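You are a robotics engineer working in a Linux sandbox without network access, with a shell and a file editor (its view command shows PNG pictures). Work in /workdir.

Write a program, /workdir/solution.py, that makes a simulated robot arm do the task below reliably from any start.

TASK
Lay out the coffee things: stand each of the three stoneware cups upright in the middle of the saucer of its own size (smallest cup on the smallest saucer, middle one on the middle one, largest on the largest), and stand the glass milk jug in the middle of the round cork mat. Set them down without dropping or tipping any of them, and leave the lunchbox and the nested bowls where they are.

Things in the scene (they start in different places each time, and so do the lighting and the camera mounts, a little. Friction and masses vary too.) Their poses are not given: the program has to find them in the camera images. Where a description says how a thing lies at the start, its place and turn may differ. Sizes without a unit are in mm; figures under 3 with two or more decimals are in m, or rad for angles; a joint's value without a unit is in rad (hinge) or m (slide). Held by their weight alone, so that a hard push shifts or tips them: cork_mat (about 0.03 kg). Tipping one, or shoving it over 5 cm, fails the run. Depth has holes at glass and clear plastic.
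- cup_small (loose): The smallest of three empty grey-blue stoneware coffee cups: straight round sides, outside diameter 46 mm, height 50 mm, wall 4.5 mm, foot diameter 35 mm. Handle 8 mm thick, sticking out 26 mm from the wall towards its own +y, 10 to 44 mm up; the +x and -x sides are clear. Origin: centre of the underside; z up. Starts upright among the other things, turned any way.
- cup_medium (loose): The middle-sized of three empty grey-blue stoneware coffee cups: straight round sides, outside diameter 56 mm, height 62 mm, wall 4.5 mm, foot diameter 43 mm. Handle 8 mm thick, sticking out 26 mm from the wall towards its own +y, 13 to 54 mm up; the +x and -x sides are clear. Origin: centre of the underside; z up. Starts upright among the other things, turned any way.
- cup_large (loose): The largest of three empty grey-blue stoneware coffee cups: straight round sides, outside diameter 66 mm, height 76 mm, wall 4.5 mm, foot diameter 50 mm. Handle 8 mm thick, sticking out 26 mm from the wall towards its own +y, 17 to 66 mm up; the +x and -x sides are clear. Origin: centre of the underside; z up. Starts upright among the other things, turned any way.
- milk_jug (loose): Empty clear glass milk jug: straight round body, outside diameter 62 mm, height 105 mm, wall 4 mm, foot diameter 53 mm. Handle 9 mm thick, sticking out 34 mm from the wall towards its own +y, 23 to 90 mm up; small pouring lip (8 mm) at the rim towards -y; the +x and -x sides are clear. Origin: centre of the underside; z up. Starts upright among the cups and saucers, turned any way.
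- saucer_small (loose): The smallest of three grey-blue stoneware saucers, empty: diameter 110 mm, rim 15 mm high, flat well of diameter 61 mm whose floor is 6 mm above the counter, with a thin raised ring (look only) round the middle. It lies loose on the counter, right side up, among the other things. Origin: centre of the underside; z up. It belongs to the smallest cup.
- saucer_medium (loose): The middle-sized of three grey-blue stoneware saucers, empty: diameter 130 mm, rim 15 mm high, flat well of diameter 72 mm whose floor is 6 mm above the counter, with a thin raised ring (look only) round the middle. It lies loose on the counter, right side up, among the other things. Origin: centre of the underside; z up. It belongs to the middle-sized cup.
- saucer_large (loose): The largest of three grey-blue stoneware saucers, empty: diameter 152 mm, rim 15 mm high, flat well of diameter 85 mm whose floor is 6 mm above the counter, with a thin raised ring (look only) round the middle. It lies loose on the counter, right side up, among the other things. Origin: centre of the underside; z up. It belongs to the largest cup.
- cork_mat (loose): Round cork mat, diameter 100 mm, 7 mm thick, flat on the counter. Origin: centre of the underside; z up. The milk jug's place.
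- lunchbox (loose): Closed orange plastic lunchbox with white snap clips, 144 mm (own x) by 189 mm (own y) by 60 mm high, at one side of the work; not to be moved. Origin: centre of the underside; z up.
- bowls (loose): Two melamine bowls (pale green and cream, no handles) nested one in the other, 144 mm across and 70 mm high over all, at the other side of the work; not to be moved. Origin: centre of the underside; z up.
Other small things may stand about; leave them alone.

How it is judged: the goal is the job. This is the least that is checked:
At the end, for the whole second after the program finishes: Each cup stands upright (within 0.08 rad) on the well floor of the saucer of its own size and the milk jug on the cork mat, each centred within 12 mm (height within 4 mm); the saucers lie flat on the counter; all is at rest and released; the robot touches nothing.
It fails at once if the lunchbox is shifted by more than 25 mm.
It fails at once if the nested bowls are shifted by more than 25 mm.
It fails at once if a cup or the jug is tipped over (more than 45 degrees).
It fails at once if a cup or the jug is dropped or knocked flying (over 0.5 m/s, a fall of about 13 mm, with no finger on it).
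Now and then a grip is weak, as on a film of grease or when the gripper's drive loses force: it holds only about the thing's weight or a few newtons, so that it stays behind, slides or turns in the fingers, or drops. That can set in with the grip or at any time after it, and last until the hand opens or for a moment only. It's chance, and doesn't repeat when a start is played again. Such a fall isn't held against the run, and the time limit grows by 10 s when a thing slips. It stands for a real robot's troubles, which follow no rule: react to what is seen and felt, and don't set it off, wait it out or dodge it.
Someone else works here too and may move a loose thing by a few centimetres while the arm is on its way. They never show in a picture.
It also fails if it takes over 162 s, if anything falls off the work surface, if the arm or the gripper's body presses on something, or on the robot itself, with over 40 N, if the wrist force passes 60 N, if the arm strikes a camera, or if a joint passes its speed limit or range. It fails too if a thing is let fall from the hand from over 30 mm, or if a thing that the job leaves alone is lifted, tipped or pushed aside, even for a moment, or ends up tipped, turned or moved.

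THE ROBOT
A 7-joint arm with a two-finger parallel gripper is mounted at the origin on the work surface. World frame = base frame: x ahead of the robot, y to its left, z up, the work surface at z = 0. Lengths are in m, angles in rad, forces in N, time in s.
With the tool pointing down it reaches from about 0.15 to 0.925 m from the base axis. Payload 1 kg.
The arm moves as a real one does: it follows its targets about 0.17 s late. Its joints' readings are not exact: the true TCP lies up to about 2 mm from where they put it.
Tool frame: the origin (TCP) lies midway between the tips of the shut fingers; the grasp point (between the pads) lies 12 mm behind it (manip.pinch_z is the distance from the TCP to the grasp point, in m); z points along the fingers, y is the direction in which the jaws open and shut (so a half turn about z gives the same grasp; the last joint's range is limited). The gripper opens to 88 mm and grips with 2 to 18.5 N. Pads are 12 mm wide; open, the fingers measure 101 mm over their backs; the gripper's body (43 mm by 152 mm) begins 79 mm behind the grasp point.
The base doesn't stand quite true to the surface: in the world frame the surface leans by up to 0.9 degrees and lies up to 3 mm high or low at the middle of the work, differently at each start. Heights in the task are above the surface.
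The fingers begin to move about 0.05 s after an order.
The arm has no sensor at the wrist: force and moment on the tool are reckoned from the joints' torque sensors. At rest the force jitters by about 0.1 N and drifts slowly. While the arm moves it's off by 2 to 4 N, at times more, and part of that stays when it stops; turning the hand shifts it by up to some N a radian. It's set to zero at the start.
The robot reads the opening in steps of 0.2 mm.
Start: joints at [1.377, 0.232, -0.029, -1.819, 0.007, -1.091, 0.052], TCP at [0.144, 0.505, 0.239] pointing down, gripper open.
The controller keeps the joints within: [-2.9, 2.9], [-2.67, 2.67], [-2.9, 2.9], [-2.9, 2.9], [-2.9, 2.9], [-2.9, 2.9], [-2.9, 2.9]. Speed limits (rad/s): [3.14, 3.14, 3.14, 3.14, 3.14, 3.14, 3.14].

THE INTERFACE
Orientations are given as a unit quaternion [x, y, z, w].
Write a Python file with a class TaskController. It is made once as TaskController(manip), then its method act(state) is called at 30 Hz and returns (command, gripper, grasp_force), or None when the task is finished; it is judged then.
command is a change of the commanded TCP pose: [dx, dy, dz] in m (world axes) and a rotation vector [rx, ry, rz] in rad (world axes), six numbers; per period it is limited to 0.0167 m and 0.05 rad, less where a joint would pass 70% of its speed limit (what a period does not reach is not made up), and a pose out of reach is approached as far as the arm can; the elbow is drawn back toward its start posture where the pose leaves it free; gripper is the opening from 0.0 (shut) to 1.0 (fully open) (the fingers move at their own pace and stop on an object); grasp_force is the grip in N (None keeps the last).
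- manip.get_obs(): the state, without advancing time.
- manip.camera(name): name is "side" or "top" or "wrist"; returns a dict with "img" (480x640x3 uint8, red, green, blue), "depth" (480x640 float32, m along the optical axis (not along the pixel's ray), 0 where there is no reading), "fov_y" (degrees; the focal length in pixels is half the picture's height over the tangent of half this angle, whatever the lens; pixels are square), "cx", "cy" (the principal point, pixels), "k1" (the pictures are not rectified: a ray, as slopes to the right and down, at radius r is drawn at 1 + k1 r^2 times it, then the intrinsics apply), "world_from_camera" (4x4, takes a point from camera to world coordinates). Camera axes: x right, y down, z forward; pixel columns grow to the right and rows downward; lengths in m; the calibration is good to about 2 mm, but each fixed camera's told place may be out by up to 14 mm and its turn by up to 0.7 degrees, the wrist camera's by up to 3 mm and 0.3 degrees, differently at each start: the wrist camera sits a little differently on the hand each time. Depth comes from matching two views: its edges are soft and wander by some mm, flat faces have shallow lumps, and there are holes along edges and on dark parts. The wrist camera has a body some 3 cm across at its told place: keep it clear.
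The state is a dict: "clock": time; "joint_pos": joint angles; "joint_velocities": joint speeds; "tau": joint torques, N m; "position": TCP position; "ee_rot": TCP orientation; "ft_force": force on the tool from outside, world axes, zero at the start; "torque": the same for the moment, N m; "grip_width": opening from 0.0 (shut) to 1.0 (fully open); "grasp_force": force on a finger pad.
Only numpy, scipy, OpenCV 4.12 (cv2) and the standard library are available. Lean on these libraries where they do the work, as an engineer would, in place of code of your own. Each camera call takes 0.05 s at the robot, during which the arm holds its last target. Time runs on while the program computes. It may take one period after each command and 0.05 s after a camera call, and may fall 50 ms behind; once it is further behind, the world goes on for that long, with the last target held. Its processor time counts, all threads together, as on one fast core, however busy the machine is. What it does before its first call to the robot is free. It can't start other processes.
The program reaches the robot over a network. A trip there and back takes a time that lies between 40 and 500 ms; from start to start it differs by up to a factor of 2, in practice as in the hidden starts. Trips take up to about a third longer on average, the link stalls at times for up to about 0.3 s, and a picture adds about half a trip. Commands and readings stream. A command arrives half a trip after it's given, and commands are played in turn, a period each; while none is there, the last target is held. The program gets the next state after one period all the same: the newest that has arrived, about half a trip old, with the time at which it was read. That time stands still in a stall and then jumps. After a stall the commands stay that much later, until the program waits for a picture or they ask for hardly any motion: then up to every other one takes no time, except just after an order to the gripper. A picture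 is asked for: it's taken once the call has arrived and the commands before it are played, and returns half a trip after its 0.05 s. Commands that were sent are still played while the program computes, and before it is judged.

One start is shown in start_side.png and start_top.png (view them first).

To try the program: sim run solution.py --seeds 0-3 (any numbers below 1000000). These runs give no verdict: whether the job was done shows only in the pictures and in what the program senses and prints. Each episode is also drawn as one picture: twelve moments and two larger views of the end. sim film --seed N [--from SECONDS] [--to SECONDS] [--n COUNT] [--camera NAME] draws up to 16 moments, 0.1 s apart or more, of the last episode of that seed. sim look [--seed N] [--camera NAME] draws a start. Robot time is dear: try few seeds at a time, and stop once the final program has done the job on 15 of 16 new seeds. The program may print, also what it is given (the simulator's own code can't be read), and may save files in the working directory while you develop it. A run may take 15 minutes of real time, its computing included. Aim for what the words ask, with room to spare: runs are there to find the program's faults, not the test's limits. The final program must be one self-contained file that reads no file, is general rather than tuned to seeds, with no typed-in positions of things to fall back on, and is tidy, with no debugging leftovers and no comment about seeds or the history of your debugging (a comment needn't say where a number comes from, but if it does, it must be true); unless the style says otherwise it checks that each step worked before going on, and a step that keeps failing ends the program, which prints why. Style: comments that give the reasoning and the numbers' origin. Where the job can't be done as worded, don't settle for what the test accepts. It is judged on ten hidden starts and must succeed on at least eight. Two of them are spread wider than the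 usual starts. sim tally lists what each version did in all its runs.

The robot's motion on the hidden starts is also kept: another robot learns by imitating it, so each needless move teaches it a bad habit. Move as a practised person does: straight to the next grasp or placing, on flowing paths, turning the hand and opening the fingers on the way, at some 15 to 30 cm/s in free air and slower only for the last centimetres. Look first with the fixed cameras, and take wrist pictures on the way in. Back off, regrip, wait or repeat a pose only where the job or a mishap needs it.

View /workdir/start_side.png

View /workdir/start_top.png

```bash
cd /workdir; ls -la; sim --help; sim run --help; sim look --help; sim film --help; nproc; python3 -V; python3 -c "import scipy,cv2,numpy;print(scipy.__version__,numpy.__version__); import matplotlib"
```

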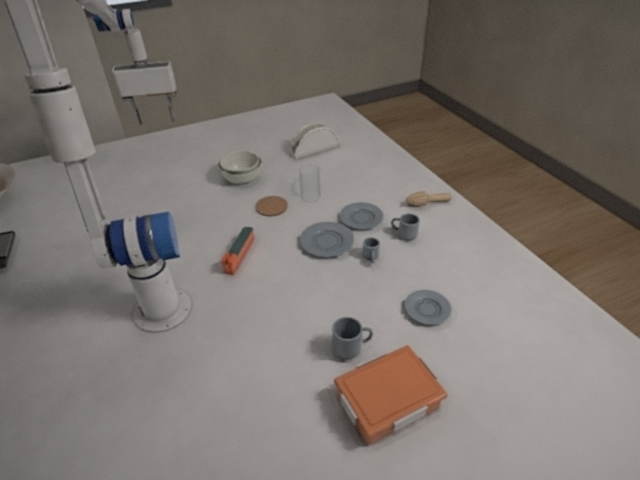

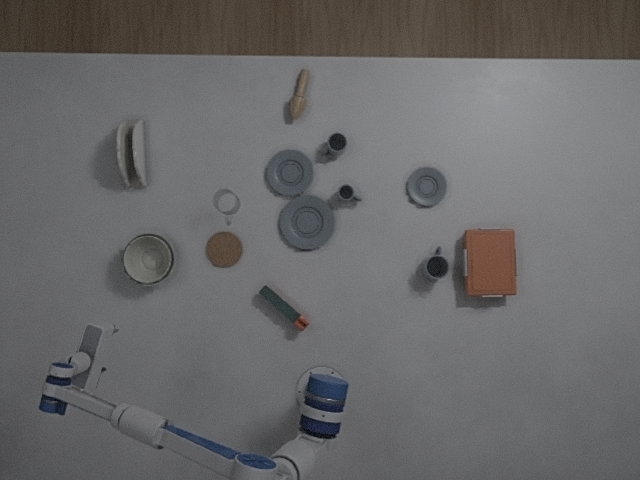

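```text
total 744
drwxr-xr-x  3 agent agent   4096 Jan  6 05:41 .
drwxr-xr-x 23 root  root    4096 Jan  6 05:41 ..
drwxr-xr-x  2 agent agent   4096 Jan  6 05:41 pics
-rw-r--r--  1 agent agent 350924 Jan  1  1970 start_side.png
-rw-r--r--  1 agent agent 394791 Jan  1  1970 start_top.png
usage: sim [-h] {run,look,film,tally} ...

positional arguments:
  {run,look,film,tally}

options:
  -h, --help            show this help message and exit
usage: sim run [-h] [--seeds SEEDS] [--film] program

positional arguments:
  program

options:
  -h, --help     show this help message and exit
  --seeds SEEDS
  --film
usage: sim look [-h] [--seed SEED] [--camera CAMERA]

options:
  -h, --help       show this help message and exit
  --seed SEED
  --camera CAMERA
usage: sim film [-h] [--seed SEED] [--from START] [--to STOP] [--n N]
                [--camera CAMERA]

options:
  -h, --help       show this help message and exit
  --seed SEED
  --from START
  --to STOP
  --n N
  --camera CAMERA
4
Python 3.13.15
1.16.1 2.3.5
Traceback (most recent call last):
  File "<string>", line 1, in <module>
    import scipy,cv2,numpy;print(scipy.__version__,numpy.__version__); import matplotlib
                                                                       ^^^^^^^^^^^^^^^^^
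ModuleNotFoundError: No module named 'matplotlib'
```

```bash
cd /workdir; sed -i '/print/d' grab.py; cat > grab.py <<'E'
import numpy as np, pickle, time, os, glob
class TaskController:
    def __init__(s,m):
        d={'obs':m.get_obs()}
        for n in ['top','side','wrist']:
            d[n]=m.camera(n)
        f='/workdir/data/s_%d.pkl'%(int(d['top']['img'].sum())%100000)
        print(f, m.get_obs()['clock'])
        pickle.dump(d,open(f,'wb'))
    def act(s,st): return None
E
rm data/*; sim run grab.py --seeds 0-11 > g.log; cat g.log | grep -E "^seed|data" | paste - - | awk '{print $2,$6,$7}' | while read a f t; do echo $a $t; mv $f data/s${a%:}.pkl; done
python3 -c "
import cv2,numpy as np
im=[cv2.imread(f'pics/look_{i}.png') for i in range(1,7)]
cv2.imwrite('m.png',np.vstack([np.hstack(im[:3]),np.hstack(im[3:])]))"
```

View /workdir/m.png

View /workdir/pics/look_7.png

```text
0: 1.025
1: 0.775
2: 0.9
3: 0.6333
4: 0.775
5: 0.8
6: 0.775
7: 0.725
8: 0.6083
9: 1.0417
10: 0.9083
11: 0.8333
```

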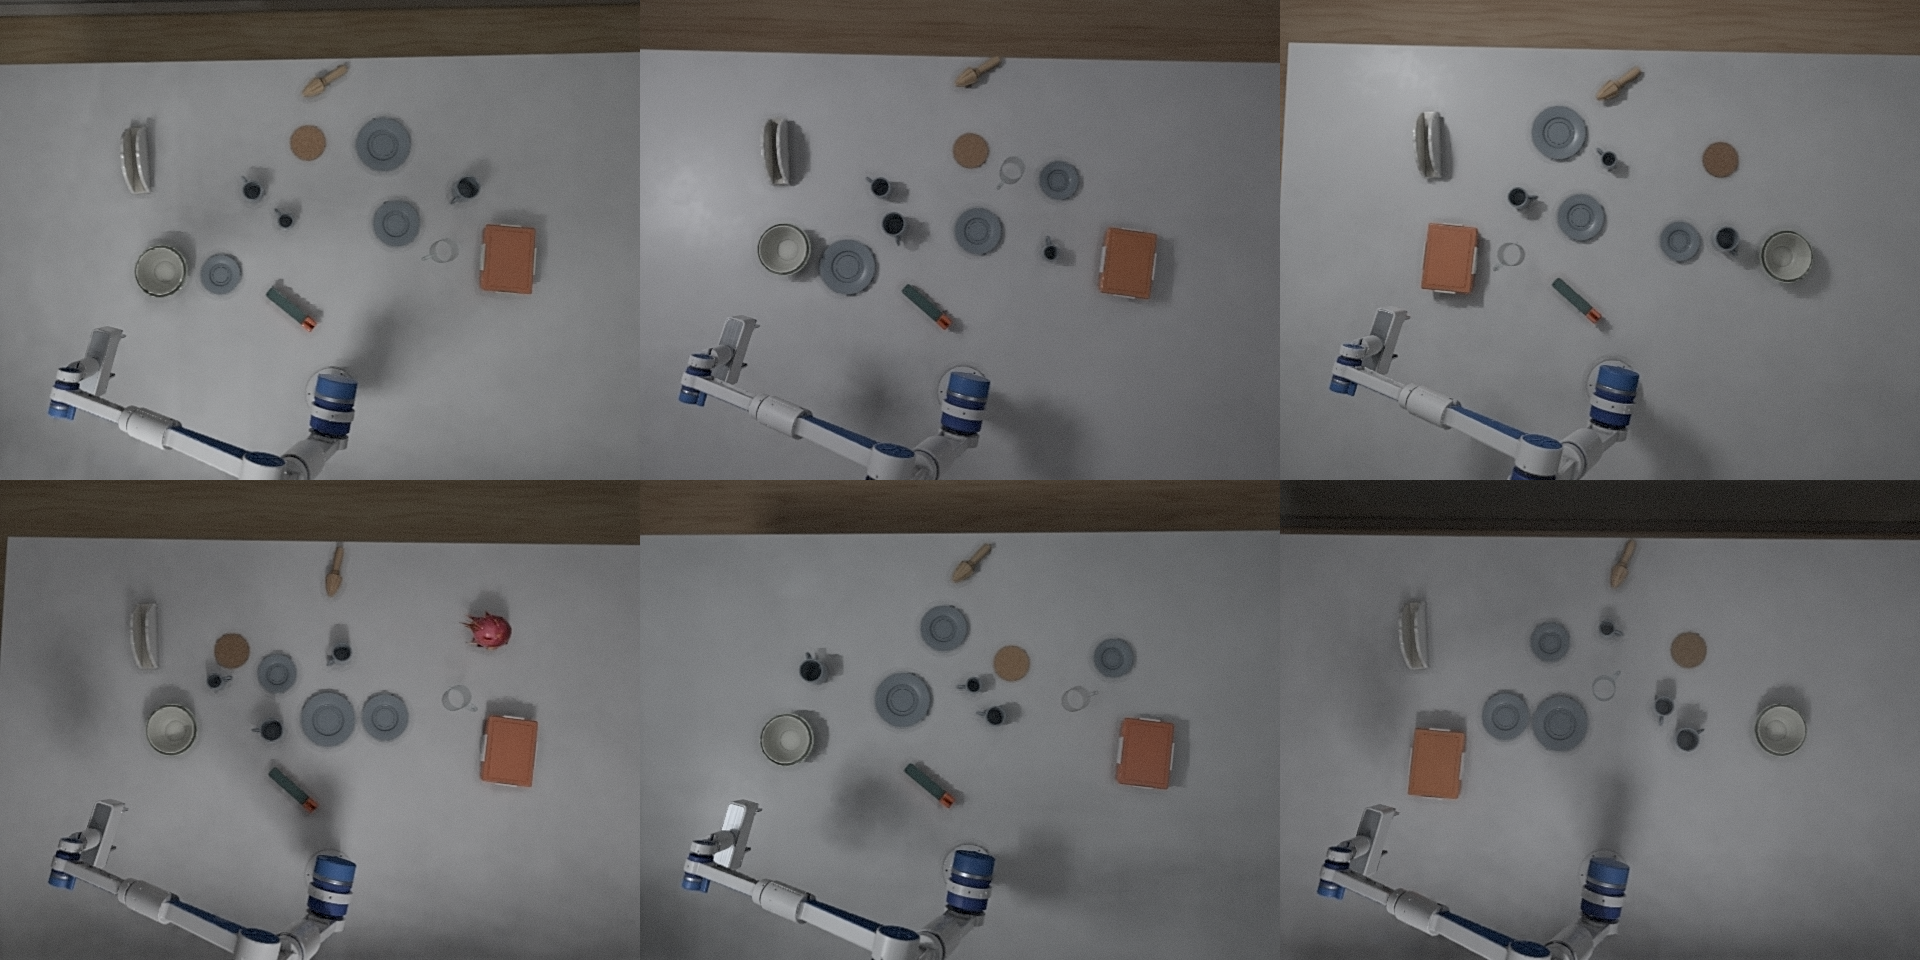

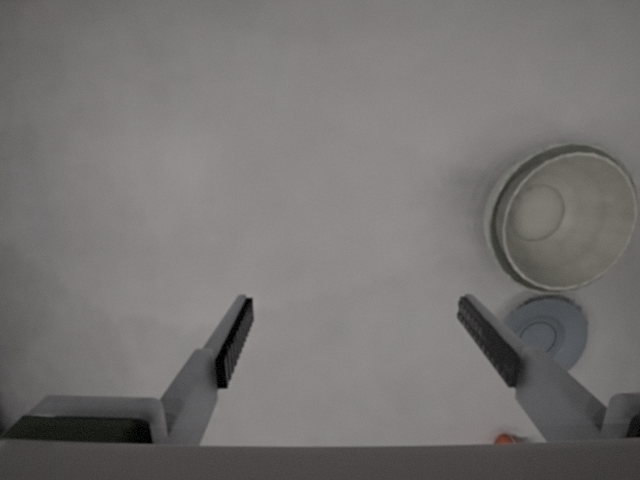

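```bash
cd /workdir; cat > vis.py <<'E'
import pickle,cv2,numpy as np,sys
def rays(c):
    f=240/np.tan(np.radians(c['fov_y'])/2)
    v,u=np.mgrid[:480,:640]
    d=np.stack([(u-c['cx'])/f,(v-c['cy'])/f],-1); x=d.copy()
    for _ in range(4): x=d/(1+c['k1']*(x**2).sum(-1,keepdims=True))
    return np.dstack([x,np.ones((480,640))])
def cloud(c):
    T=c['world_from_camera']; return (rays(c)*c['depth'][...,None])@T[:3,:3].T+T[:3,3]
def hmap(c,lo=-.01,hi=.08):
    P=cloud(c); ok=(c['depth']>0)&(abs(P[...,2])<.04)&(P[...,0]>.15)&(P[...,0]<.8)&(abs(P[...,1])<.55)
    Q=P[ok]
    k=np.ones(len(Q),bool)
    for t in (.01,.006,.004,.004):
        w=np.linalg.lstsq(np.c_[Q[k,:2],np.ones(k.sum())],Q[k,2],rcond=None)[0]; r=Q[:,2]-Q[:,:2]@w[:2]-w[2]; k=abs(r)<t
    print(w.round(4),r[k].std().round(4),k.mean().round(2))
    h=P[...,2]-P[...,:2]@w[:2]-w[2]
    im=cv2.applyColorMap(np.uint8(np.clip((h-lo)/(hi-lo),0,1)*255),cv2.COLORMAP_TURBO); im[c['depth']==0]=0
    return im
if __name__=='__main__':
    d=pickle.load(open(f'data/s{sys.argv[1]}.pkl','rb'))
    rows=[]
    for n,(a,b,c_,e) in (('top',(90,330,120,520)),('side',(140,380,160,560))):
        c=d[n]
        rows.append(np.hstack([cv2.resize(i[a:b,c_:e],None,fx=2.4,fy=2.4,interpolation=cv2.INTER_CUBIC) for i in (cv2.convertScaleAbs(c['img'][...,::-1],alpha=1.5),hmap(c))]))
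    hmap(d['wrist'])
    cv2.imwrite('m.png',np.vstack(rows))
E
python3 vis.py 0; cp m.png m0.png; python3 vis.py 4; python3 -c "
import pickle,numpy as np
from vis import *
from scipy.spatial.transform import Rotation as R
for s in range(12):
    d=pickle.load(open(f'data/s{s}.pkl','rb')); o=d['obs']
    T=np.eye(4);T[:3,:3]=R.from_quat(o['ee_rot']).as_matrix();T[:3,3]=o['position']
    X=np.linalg.inv(T)@d['wrist']['world_from_camera']
    print(s,X[:3,3].round(4),R.from_matrix(X[:3,:3]).as_euler('xyz',degrees=True).round(2),d['top']['world_from_camera'][:3,3].round(3),d['side']['world_from_camera'][:3,3].round(3),d['wrist']['fov_y'])
    for n in ('top','side','wrist'): hmap(d[n])
print(X)
"
```

View /workdir/m0.png

View /workdir/m.png

```text
[-0.0015  0.0103  0.0152] 0.0022 0.48
[-0.0105  0.0138  0.0038] 0.002 0.72
[-0.0066  0.0044  0.0081] 0.0009 0.91
[-0.0135  0.0011 -0.0012] 0.0022 0.44
[-0.0132  0.0042  0.005 ] 0.0021 0.7
[-0.0124 -0.0078  0.0081] 0.0009 0.87
0 [ 0.0688 -0.014  -0.1485] [-1.489e+01  5.000e-02  8.992e+01] [ 0.324 -0.005  1.708] [ 0.026 -0.881  0.86 ] 66.05564297230403
[-0.0015  0.0103  0.0152] 0.0022 0.48
[-0.0105  0.0138  0.0038] 0.002 0.72
[-0.0066  0.0044  0.0081] 0.0009 0.91
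1 [ 0.0688 -0.014  -0.1485] [-1.489e+01  5.000e-02  8.992e+01] [0.318 0.024 1.722] [ 0.036 -0.86   0.886] 66.05564297230403
[-0.0158  0.0102  0.0015] 0.0022 0.44
[-0.017 -0.002 -0.003] 0.0021 0.67
[-0.0156 -0.006   0.0149] 0.0009 0.82
2 [ 0.0688 -0.014  -0.1485] [-1.489e+01  5.000e-02  8.992e+01] [0.31  0.018 1.734] [ 0.021 -0.861  0.892] 66.05564297230403
[0.0076 0.0137 0.0036] 0.0022 0.44
[ 0.0105  0.0157 -0.0111] 0.0021 0.69
[ 0.0205  0.0022 -0.0023] 0.0016 0.72
3 [ 0.0688 -0.014  -0.1485] [-1.489e+01  5.000e-02  8.992e+01] [0.301 0.012 1.729] [-0.008 -0.846  0.856] 66.05564297230403
[ 0.0117 -0.0048 -0.004 ] 0.0022 0.45
[ 0.0185 -0.0056 -0.0189] 0.002 0.7
[ 0.0104 -0.0002 -0.0039] 0.0009 0.95
4 [ 0.0688 -0.014  -0.1485] [-1.489e+01  5.000e-02  8.992e+01] [0.314 0.013 1.724] [ 0.048 -0.888  0.904] 66.05564297230403
[-0.0135  0.0011 -0.0012] 0.0022 0.44
[-0.0132  0.0042  0.005 ] 0.0021 0.7
[-0.0124 -0.0078  0.0081] 0.0009 0.87
5 [ 0.0688 -0.014  -0.1485] [-1.489e+01  5.000e-02  8.992e+01] [0.311 0.01  1.709] [ 0.004 -0.876  0.878] 66.05564297230403
[-0.0018  0.0139 -0.0028] 0.0023 0.44
[-0.0002  0.0187  0.0058] 0.0021 0.71
[-0.0018  0.0092  0.0015] 0.0009 0.85
6 [ 0.0688 -0.014  -0.1485] [-1.489e+01  5.000e-02  8.992e+01] [0.352 0.003 1.722] [ 0.032 -0.868  0.889] 66.05564297230403
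[-0.0122 -0.0053  0.0195] 0.0022 0.47
[-0.0018  0.0013  0.0059] 0.002 0.73
[-0.0132 -0.0035  0.0134] 0.0009 0.86
7 [ 0.0688 -0.014  -0.1485] [-1.489e+01  5.000e-02  8.992e+01] [ 0.279 -0.012  1.706] [-0.001 -0.885  0.877] 66.05564297230403
[ 0.0172  0.0102 -0.0035] 0.0023 0.46
[ 0.0057  0.0131 -0.0015] 0.0021 0.7
[0.0051 0.0049 0.0048] 0.0009 0.86
8 [ 0.0688 -0.014  -0.1485] [-1.489e+01  5.000e-02  8.992e+01] [0.341 0.027 1.723] [ 0.043 -0.876  0.912] 66.05564297230403
[-0.0078 -0.0025  0.0087] 0.0022 0.47
[-0.0078 -0.0064  0.001 ] 0.0021 0.69
[-0.0051 -0.0065  0.0097] 0.0009 0.84
9 [ 0.0688 -0.014  -0.1485] [-1.489e+01  5.000e-02  8.992e+01] [0.333 0.033 1.729] [ 0.046 -0.85   0.893] 66.05564297230403
[-0.0093 -0.0074  0.0017] 0.0022 0.45
[-0.0152  0.0032  0.0021] 0.0021 0.67
[-0.0107 -0.0063  0.0039] 0.0009 0.94
10 [ 0.0688 -0.014  -0.1485] [-1.489e+01  5.000e-02  8.992e+01] [ 0.356 -0.004  1.735] [ 0.051 -0.853  0.91 ] 66.05564297230403
[-0.0166  0.0156  0.0036] 0.0022 0.43
[-0.0154  0.0139  0.012 ] 0.0021 0.7
[-0.015   0.0025  0.0094] 0.0009 0.9
11 [ 0.0688 -0.014  -0.1485] [-1.489e+01  5.000e-02  8.992e+01] [0.293 0.02  1.731] [ 0.03  -0.872  0.915] 66.05564297230403
[-0.0034 -0.0044 -0.0007] 0.0022 0.43
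[ 0.0064 -0.0019  0.0073] 0.0021 0.68
[ 0.0078 -0.011  -0.0009] 0.0009 0.94
[[ 1.41492825e-03 -9.66424988e-01 -2.56945015e-01  6.88297350e-02]
 [ 9.99998604e-01  1.13912863e-03  1.22222222e-03 -1.40128616e-02]
 [-8.88492674e-04 -2.56946386e-01  9.66425251e-01 -1.48525730e-01]
 [ 0.00000000e+00  0.00000000e+00  0.00000000e+00  1.00000000e+00]]
```

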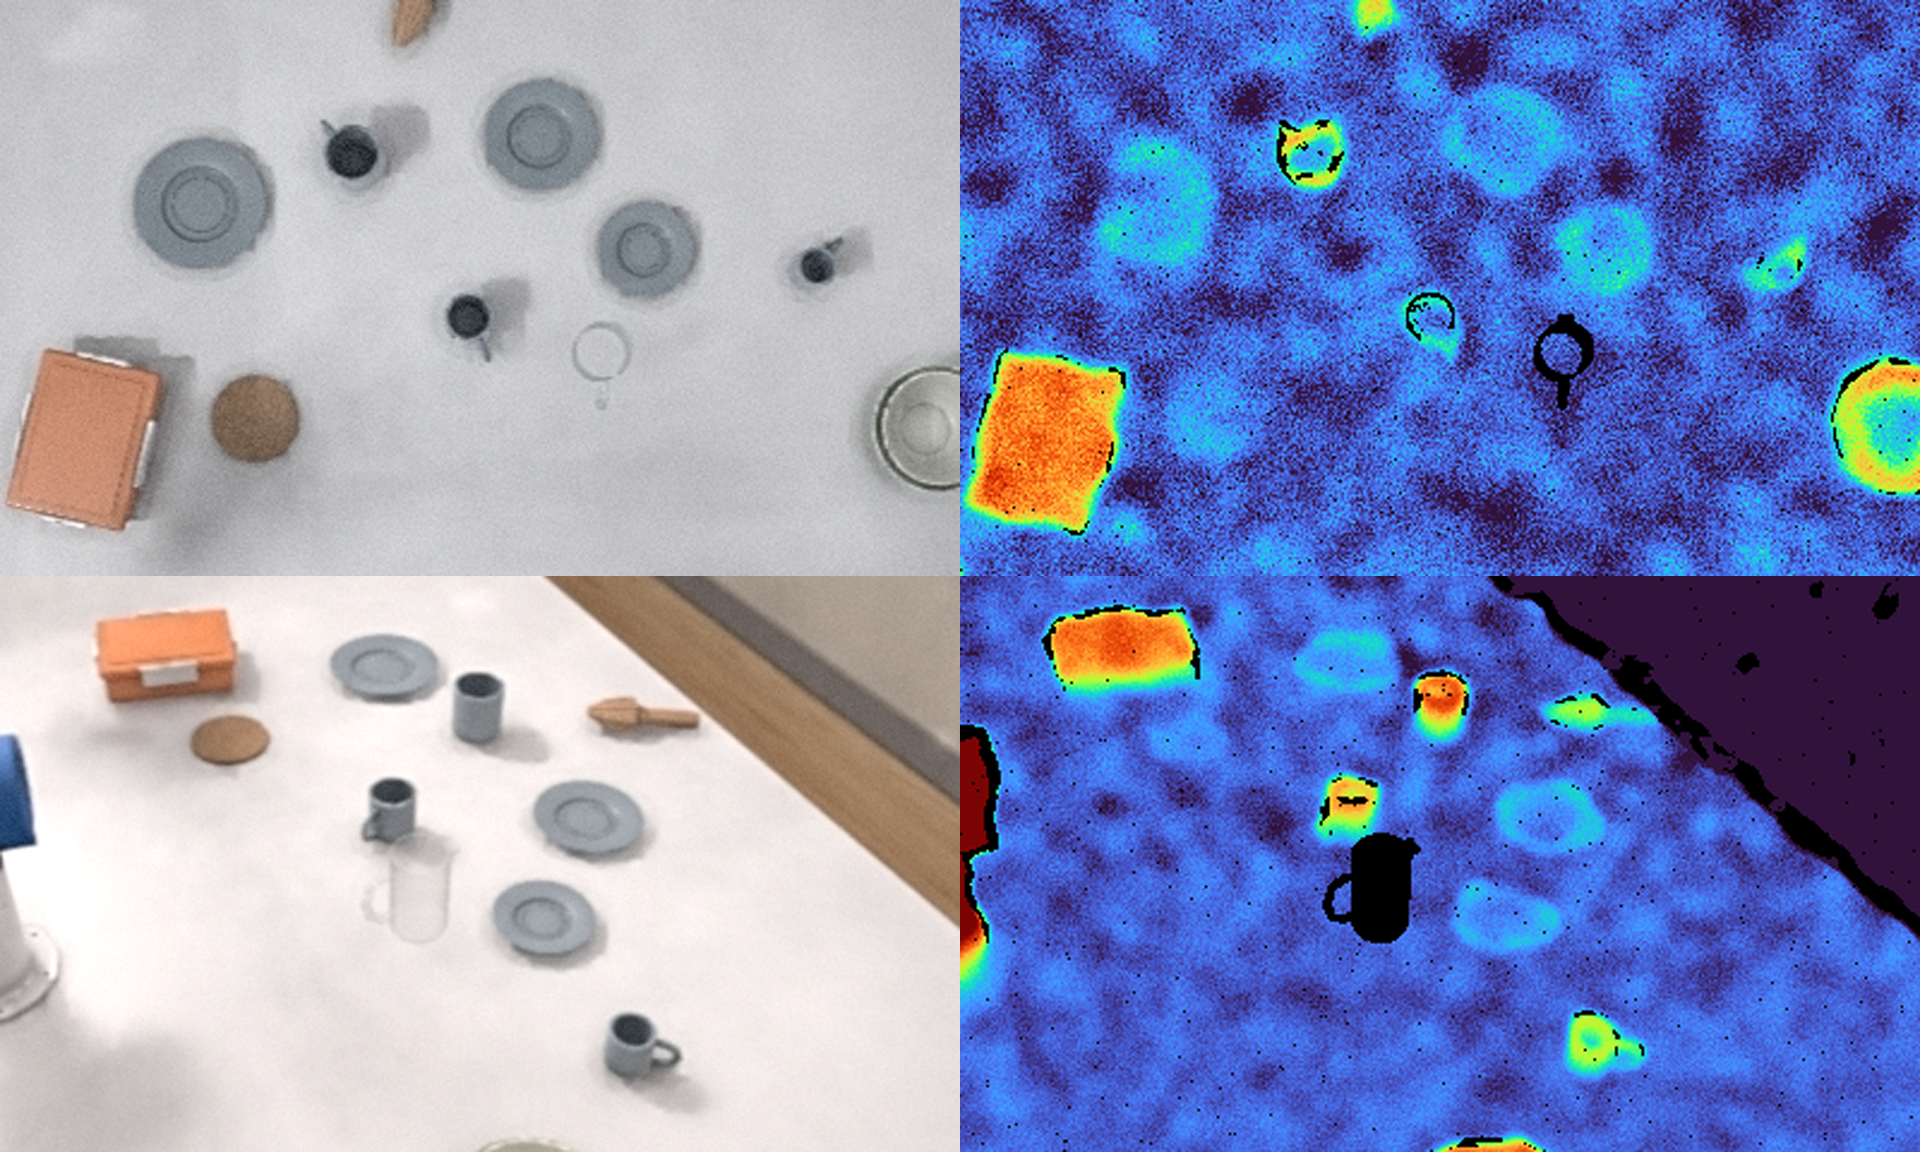

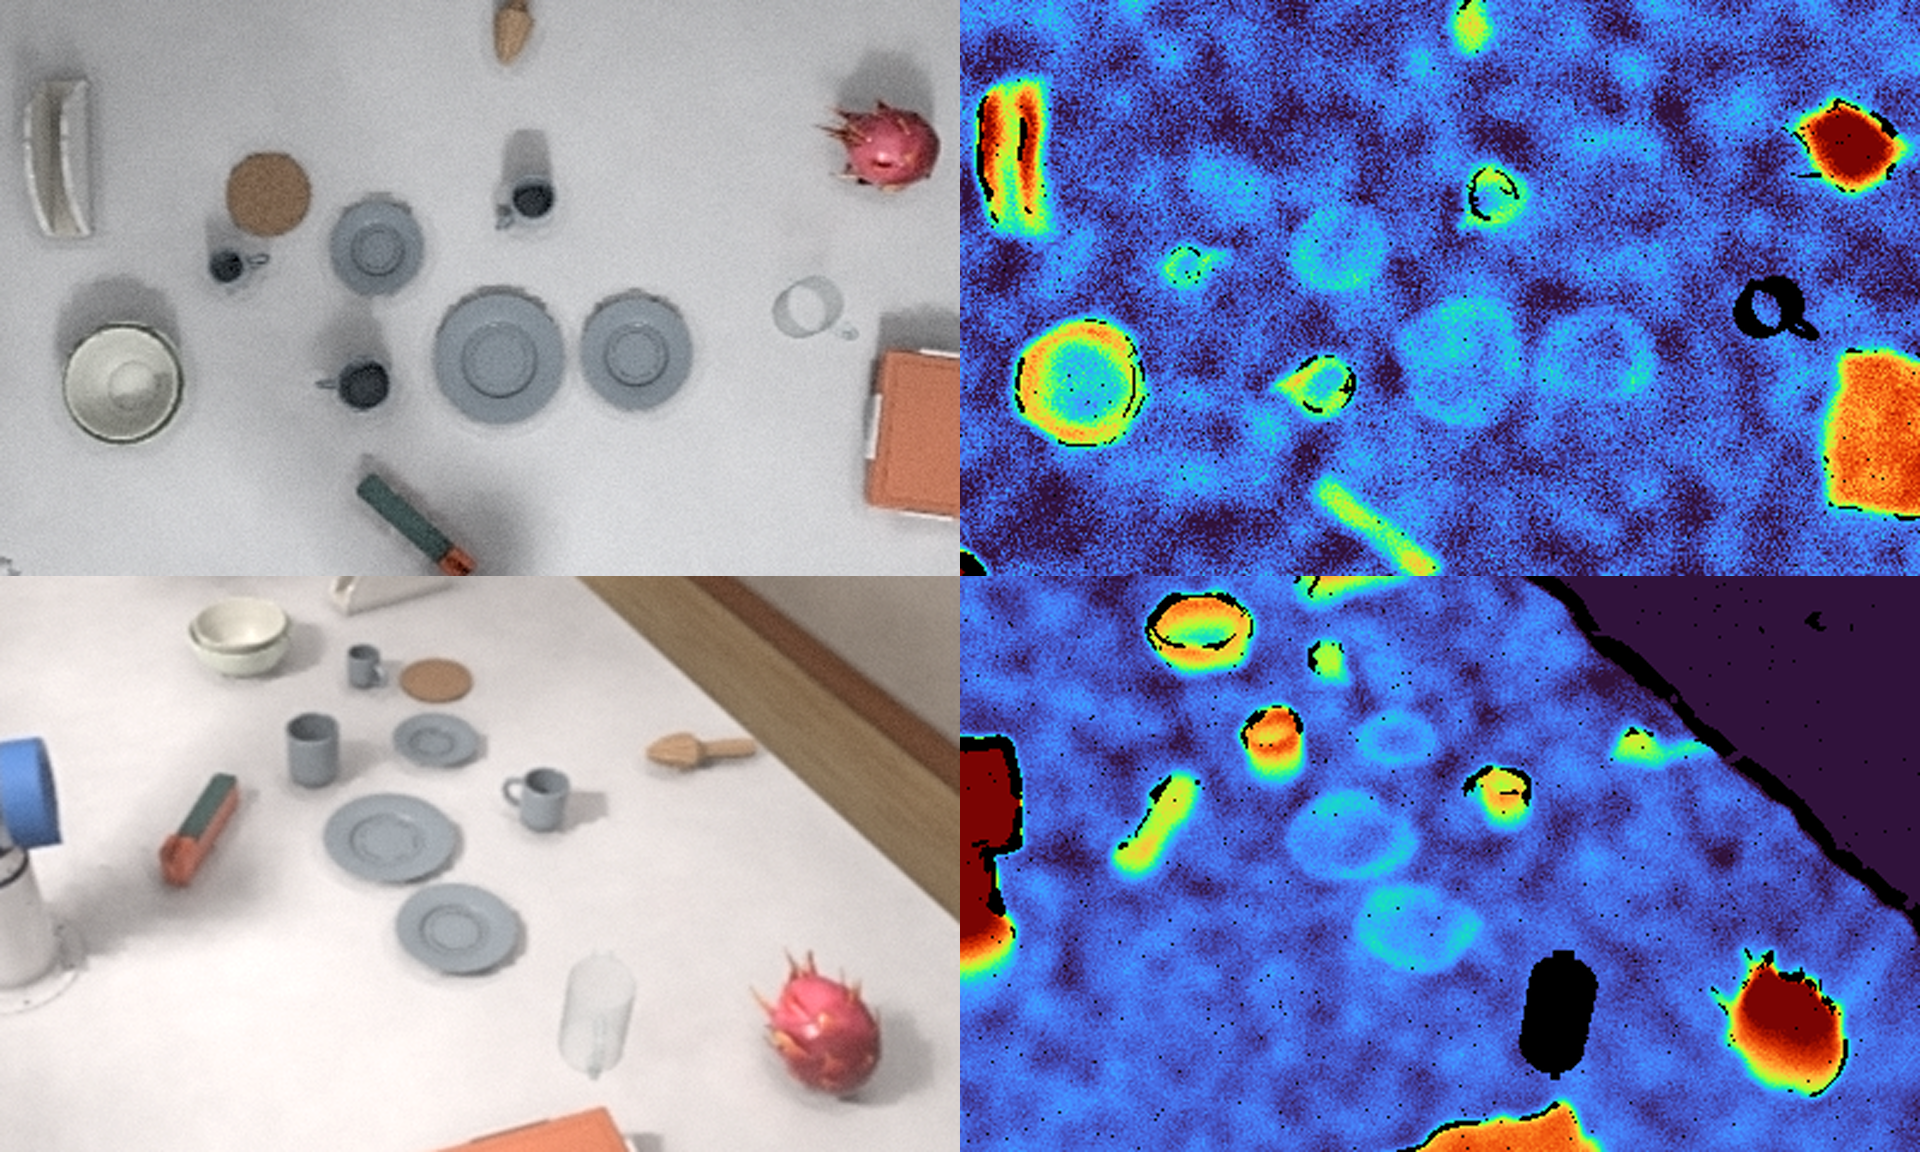

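```bash
cd /workdir; cat > v2.py <<'E'
import pickle,cv2,numpy as np
rows=[]
for s in (1,3,6,7,9,11):
    d=pickle.load(open(f'data/s{s}.pkl','rb'))
    im=d['top']['img'][60:330,90:560]
    f=np.log(cv2.GaussianBlur(im.astype(np.float32),(0,0),1.0)+8)
    br=f[...,2]-f[...,0]; m=np.median(br); br-=m
    L=f.mean(2); L-=np.median(L)
    print(s,m,np.percentile(br,[.3,1,50,96,98,99.5]).round(3))
    a=cv2.applyColorMap(np.uint8(np.clip(br/.25*127+128,0,255)),cv2.COLORMAP_TURBO)
    rows.append(np.hstack([cv2.convertScaleAbs(im[...,::-1],alpha=1.6),a]))
cv2.imwrite('m.png',np.vstack([np.hstack(rows[i:i+2]) for i in (0,2,4)]))
E
python3 v2.py; for s in 20 21 22 23 24 25 26 27 28; do sim look --seed $s --camera side; done;python3 -c "
import cv2,numpy as np
im=[cv2.imread(f'pics/look_{i}.png') for i in range(8,17)]
cv2.imwrite('m0.png',np.vstack([np.hstack(im[i:i+3]) for i in (0,3,6)]))"
```

View /workdir/m.png

View /workdir/m0.png

```text
1 0.015928268 [-0.662 -0.65   0.     0.088  0.104  0.131]
3 0.021614075 [-0.656 -0.642  0.     0.083  0.102  0.138]
6 0.024687767 [-0.641 -0.631  0.     0.067  0.087  0.094]
7 0.025103092 [-0.669 -0.656  0.     0.084  0.103  0.157]
9 0.007106304 [-0.589 -0.561  0.     0.087  0.103  0.139]
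11 0.0094099045 [-0.7   -0.689  0.     0.089  0.105  0.144]
picture: /workdir/pics/look_8.png
picture: /workdir/pics/look_9.png
picture: /workdir/pics/look_10.png
picture: /workdir/pics/look_11.png
picture: /workdir/pics/look_12.png
picture: /workdir/pics/look_13.png
picture: /workdir/pics/look_14.png
picture: /workdir/pics/look_15.png
picture: /workdir/pics/look_16.png
```

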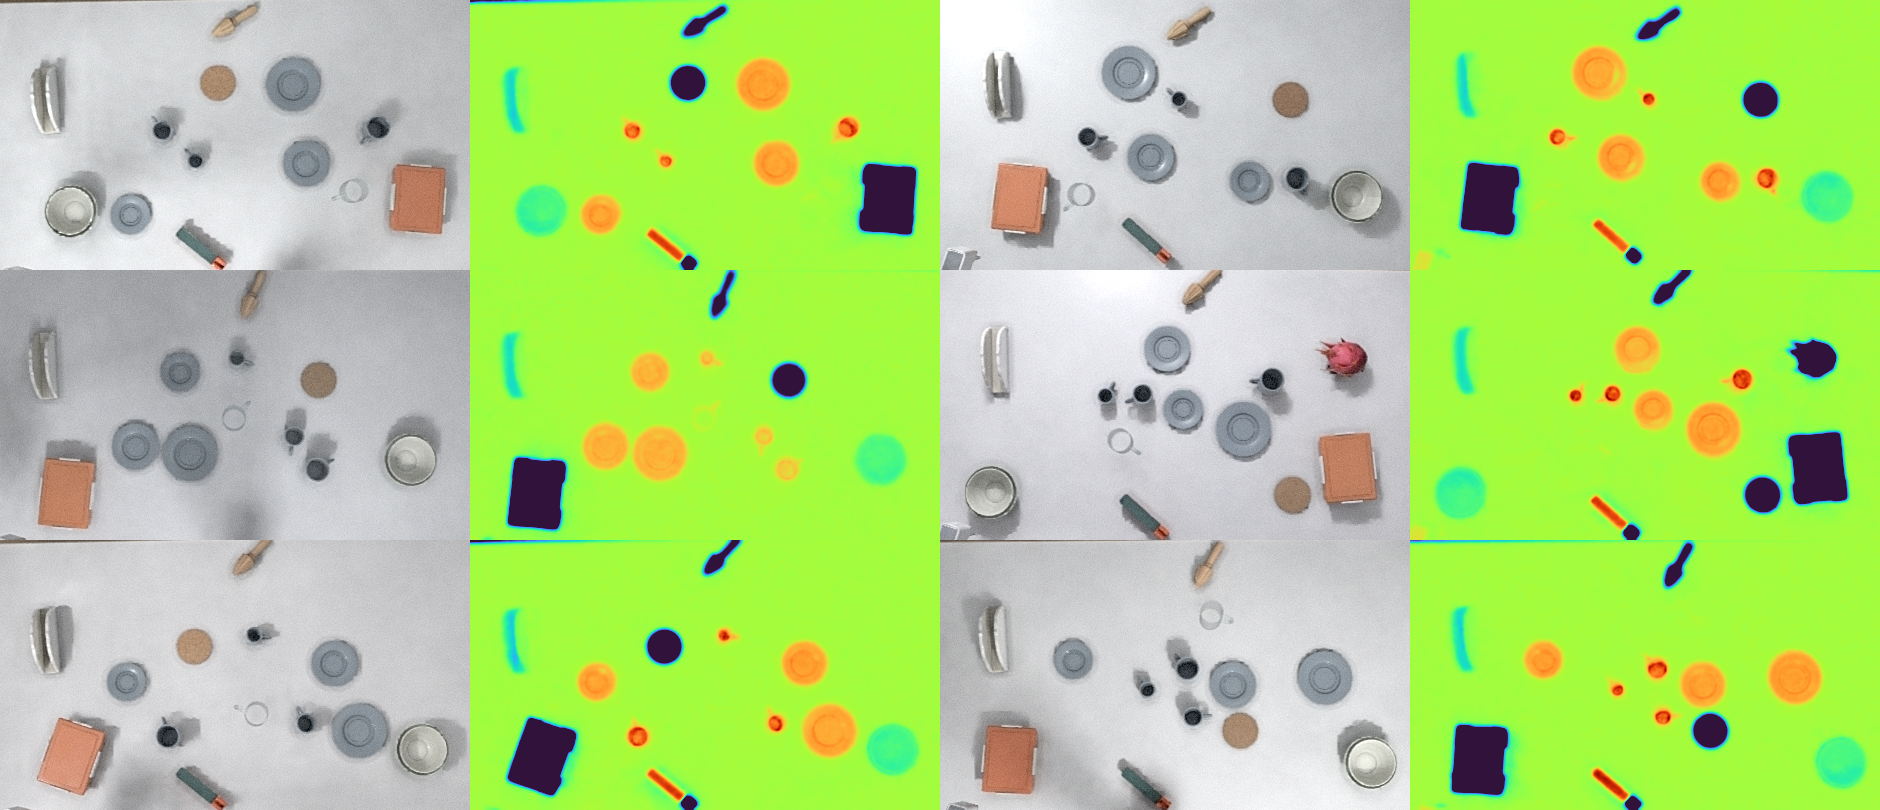

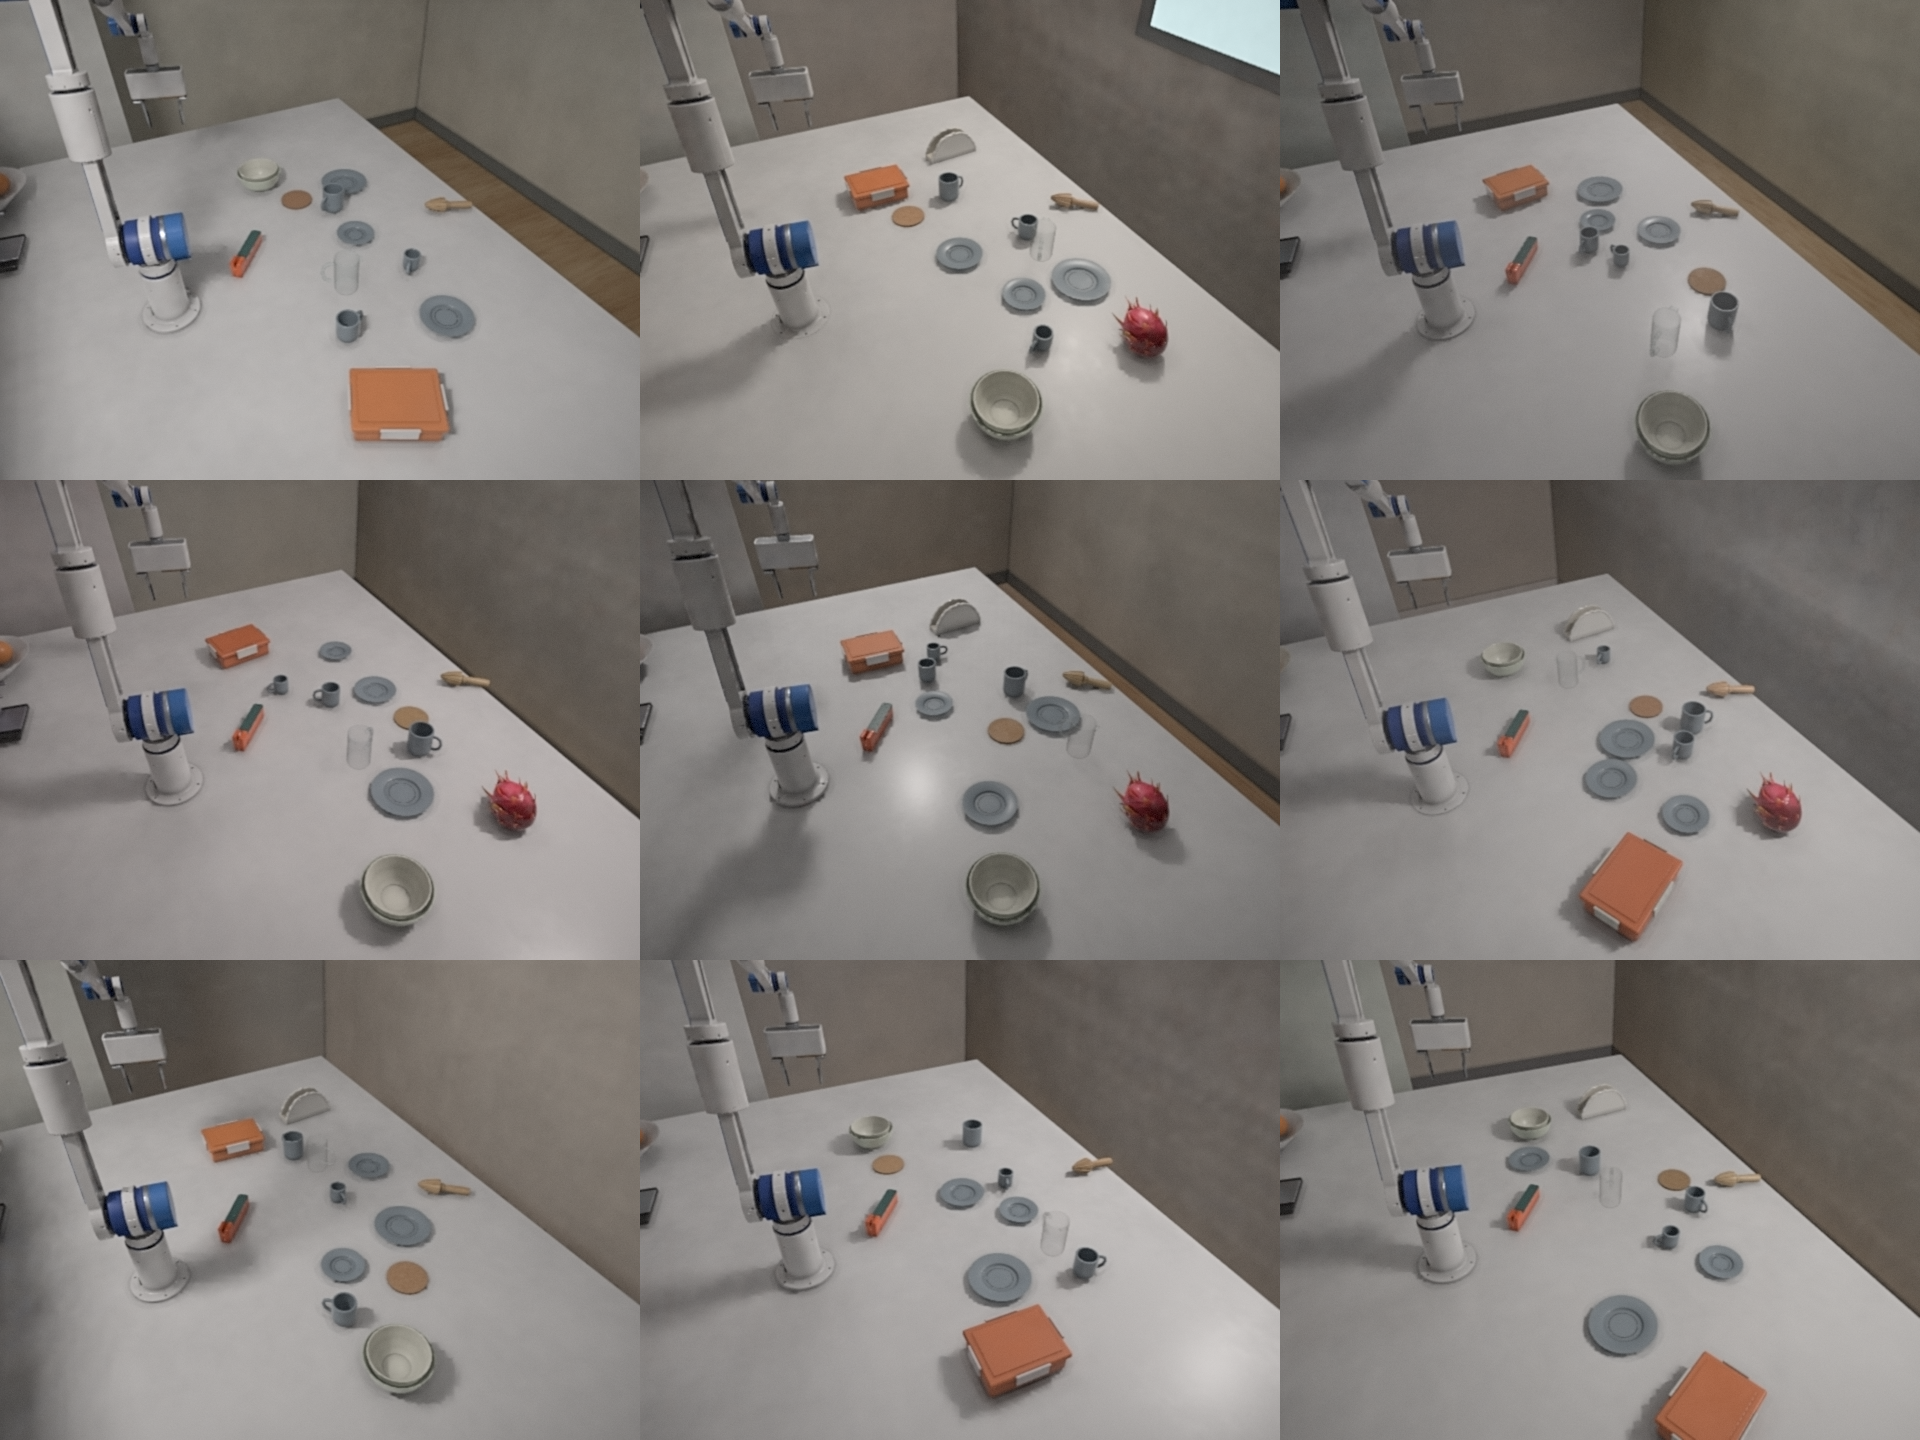

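```bash
cd /workdir; cat > p0.py <<'E'
import numpy as np, cv2, itertools
from vis import rays
class View:
    def __init__(s,c):
        s.c=c; s.T=c['world_from_camera']; s.f=240/np.tan(np.radians(c['fov_y'])/2)
        P=(rays(c)*c['depth'][...,None])@s.T[:3,:3].T+s.T[:3,3]; s.P=P
        Q=P[::4,::4][c['depth'][::4,::4]>0]; Q=Q[(abs(Q[:,2])<.04)&(Q[:,0]>.1)&(Q[:,0]<.8)&(abs(Q[:,1])<.7)]
        k=np.ones(len(Q),bool)
        for t in (.01,.006,.006):
            w=np.linalg.lstsq(np.c_[Q[k,:2],np.ones(k.sum())],Q[k,2],rcond=None)[0]; k=abs(Q[:,2]-Q[:,:2]@w[:2]-w[2])<t
        s.w=w
        f=np.log(cv2.GaussianBlur(c['img'].astype(np.float32),(0,0),.7)+8)
        s.br=f[...,2]-f[...,0]; s.br-=np.median(s.br); s.L=f.mean(2); s.hole=np.float32(c['depth']==0)
    def proj(s,P):
        q=(P-s.T[:3,3])@s.T[:3,:3]; x=q[...,:2]/q[...,2:]
        return x*(1+s.c['k1']*(x**2).sum(-1,keepdims=True))*s.f+[s.c['cx'],s.c['cy']]
    def ortho(s,F,h):
        X,Y=np.meshgrid(XS,YS,indexing='ij'); uv=s.proj(np.dstack([X,Y,X*s.w[0]+Y*s.w[1]+s.w[2]+h])).astype(np.float32)
        return cv2.remap(F,uv,None,cv2.INTER_LINEAR)
XS=np.arange(.1,.9,.003); YS=np.arange(-.6,.6,.003)
def ring(a,b):
    n=int(b/.003)+1; r=np.hypot(*np.mgrid[-n:n+1,-n:n+1])*.003
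    k=np.clip((r-a)/.003+.5,0,1)*np.clip((b-r)/.003+.5,0,1); return np.float32(k/k.sum())
def m(F,a,b): return cv2.filter2D(F,-1,ring(a,b))
def best(S):
    i,j=np.unravel_index(S.argmax(),S.shape); return np.array([XS[i],YS[j]]),S[i,j]
def survey(v):
    out={}
    blue=np.clip(v.br/.06,0,1); B=v.ortho(blue,.013)
    for n,R in enumerate((.055,.065,.076)): out['s%d'%n]=best(m(B,-1,R)*.5+.5*m(B,R-.01,R)-m(B,R,R+.01))
    C=v.ortho(np.clip(-v.br/.35,0,1),.007); out['mat']=best(m(C,-1,.05)-m(C,.05,.06))
    H=v.ortho(v.hole,.07); out['jug']=best(m(H,.025,.033)-m(H,.045,.06))
    S=m(v.ortho(v.L,.06),.034,.042)-m(v.ortho(v.L,.06),-1,.02); S*=m(v.ortho(blue,.06),-1,.025)*(1-m(v.ortho(blue,.06),.04,.05))
    for n in range(3):
        p,sc=best(S); out['c%d'%n]=(p,sc); S[np.hypot(XS[:,None]-p[0],YS-p[1])<.05]=0
    return out
if __name__=='__main__':
  import pickle
  for s in range(12):
    d=pickle.load(open(f'data/s{s}.pkl','rb')); o=survey(View(d['top']))
    print(s,' '.join(f'{k}({p[0]:.2f},{p[1]:.2f}){sc:.2f}' for k,(p,sc) in o.items()))
E
python3 p0.py
cat > probe.py <<'E'
import sys; sys.path.insert(0,'/workdir')
import numpy as np,pickle
from p0 import *
from scipy.spatial.transform import Rotation as R
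class TaskController:
    def __init__(s,m):
        s.m=m; s.g=s.run(); s.log=[]; s.pics=[]; s.grip=1.
    def act(s,st):
        s.st=st
        c=next(s.g,None)
        if c is None:
            pickle.dump((s.log,s.pics),open('/workdir/data/probe%d.pkl'%(int(s.pics[0][1]['img'].sum())%1000),'wb')); return None
        s.log.append((dict(st),s.p.copy(),s.yaw,s.grip)); return c,s.grip,10.
    def go(s,p,yaw,v=.25):
        p=np.array(p); p0=s.p.copy(); y0=s.yaw; n=int(max(np.linalg.norm(p-p0)/v*1.5,abs(yaw-y0)/1.0*1.5,.4)*30)
        for i in range(1,n+1):
            u=i/n; u=u*u*(3-2*u); q=p0+(p-p0)*u; y=y0+(yaw-y0)*u
            c=np.r_[q-s.p,0,0,y-s.yaw]; s.p=q; s.yaw=y; yield c
    def wait(s,n):
        for i in range(n): yield np.zeros(6)
    def pic(s,tag,n='wrist'): s.pics.append((tag,s.m.camera(n),s.p.copy(),s.yaw,len(s.log)))
    def run(s):
        s.p=s.st['position'].copy(); x=R.from_quat(s.st['ee_rot']).as_matrix()[:,0]; s.yaw=np.arctan2(x[1],x[0])
        s.pic('top','top'); o=survey(View(s.pics[0][1]))
        for k in sorted(o,key=lambda k:-o[k][0][1]):
            p=o[k][0]; z={'j':.145,'c':.125}.get(k[0],.14)
            yield from s.go([*p,z+.0],np.arctan2(p[1],p[0])+(.8 if k[0]=='c' else 0))
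            s.pic(k)
            if k[0] in 'jc':
                yield from s.wait(15); s.pic(k+'_rest')
        yield from s.go([.3,-.15,.15],-.4)
        s.grip=0
        yield from s.wait(40); s.pic('shut'); s.pic('side','side')
        s.grip=1
        yield from s.wait(40)
E
sim run probe.py --seeds 6; ls data
```

```text
0 s0(0.55,-0.17)0.64 s1(0.68,-0.06)0.64 s2(0.61,0.34)0.63 mat(0.36,0.27)0.77 jug(0.43,-0.12)0.83 c0(0.47,0.03)0.87 c1(0.65,0.16)0.85 c2(0.52,-0.36)0.69
1 s0(0.32,0.32)0.62 s1(0.45,-0.17)0.67 s2(0.68,-0.14)0.62 mat(0.69,0.08)0.75 jug(0.37,-0.29)0.89 c0(0.54,0.23)0.86 c1(0.54,-0.36)0.73 c2(0.46,0.14)0.69
2 s0(0.60,-0.26)0.64 s1(0.46,-0.03)0.59 s2(0.35,0.33)0.54 mat(0.69,-0.01)0.74 jug(0.62,-0.12)0.88 c0(0.57,0.24)1.14 c1(0.47,0.20)1.01 c2(0.40,-0.23)0.81
3 s0(0.40,-0.19)0.58 s1(0.46,0.08)0.59 s2(0.70,0.15)0.58 mat(0.63,-0.30)0.76 jug(0.35,0.27)0.86 c0(0.51,0.26)0.93 c1(0.62,0.01)0.83 c2(0.41,-0.31)0.78
4 s0(0.55,0.16)0.63 s1(0.42,-0.14)0.63 s2(0.42,0.02)0.61 mat(0.61,0.29)0.77 jug(0.48,-0.33)0.91 c0(0.60,-0.02)0.87 c1(0.39,0.17)0.77 c2(0.52,0.32)0.70
5 s0(0.57,-0.41)0.64 s1(0.66,0.06)0.64 s2(0.47,0.18)0.62 mat(0.56,-0.13)0.74 jug(0.45,-0.29)0.90 c0(0.54,0.41)0.99 c1(0.41,-0.07)0.97 c2(0.50,-0.02)0.80
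6 s0(0.64,0.15)0.64 s1(0.43,0.27)0.64 s2(0.41,0.11)0.61 mat(0.62,-0.24)0.65 jug(0.50,-0.00)0.81 c0(0.46,-0.16)0.59 c1(0.37,-0.23)0.56 c2(0.67,-0.01)0.46
7 s0(0.53,0.00)0.59 s1(0.70,0.05)0.61 s2(0.48,-0.16)0.60 mat(0.31,-0.30)0.75 jug(0.43,0.17)0.87 c0(0.56,0.11)1.08 c1(0.61,-0.23)1.06 c2(0.56,0.21)0.91
8 s0(0.31,-0.35)0.63 s1(0.40,-0.17)0.61 s2(0.70,-0.17)0.60 mat(0.66,0.22)0.75 jug(0.41,0.26)0.88 c0(0.55,-0.36)1.10 c1(0.50,0.20)0.93 c2(0.62,-0.01)0.81
9 s0(0.55,0.31)0.64 s1(0.59,-0.27)0.63 s2(0.39,-0.33)0.64 mat(0.65,0.12)0.75 jug(0.45,-0.05)0.85 c0(0.42,-0.18)0.92 c1(0.39,0.20)0.88 c2(0.66,-0.05)0.80
10 s0(0.30,0.32)0.68 s1(0.60,0.20)0.61 s2(0.48,0.04)0.61 mat(0.46,-0.36)0.73 jug(0.56,-0.09)0.87 c0(0.40,0.19)0.68 c1(0.37,-0.25)0.68 c2(0.70,0.07)0.65
11 s0(0.57,0.31)0.62 s1(0.50,-0.14)0.63 s2(0.52,-0.40)0.60 mat(0.37,-0.16)0.77 jug(0.69,-0.08)0.91 c0(0.41,-0.03)1.01 c1(0.54,-0.01)0.93 c2(0.48,0.10)0.80
seed 6: ran (23.51 s, 0.15 s of it while the program computed)
  peaks (forces smoothed over 0.04 s; joint_speed as a share of its limit): {'wrist_N': 0.49, 'joint_speed': 0.28}
seed 6 drawn, picture: /workdir/pics/film_14_6.png
1 run
probe23.pkl
s0.pkl
s1.pkl
s10.pkl
s11.pkl
s2.pkl
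s3.pkl
s4.pkl
s5.pkl
s6.pkl
s7.pkl
s8.pkl
s9.pkl
```

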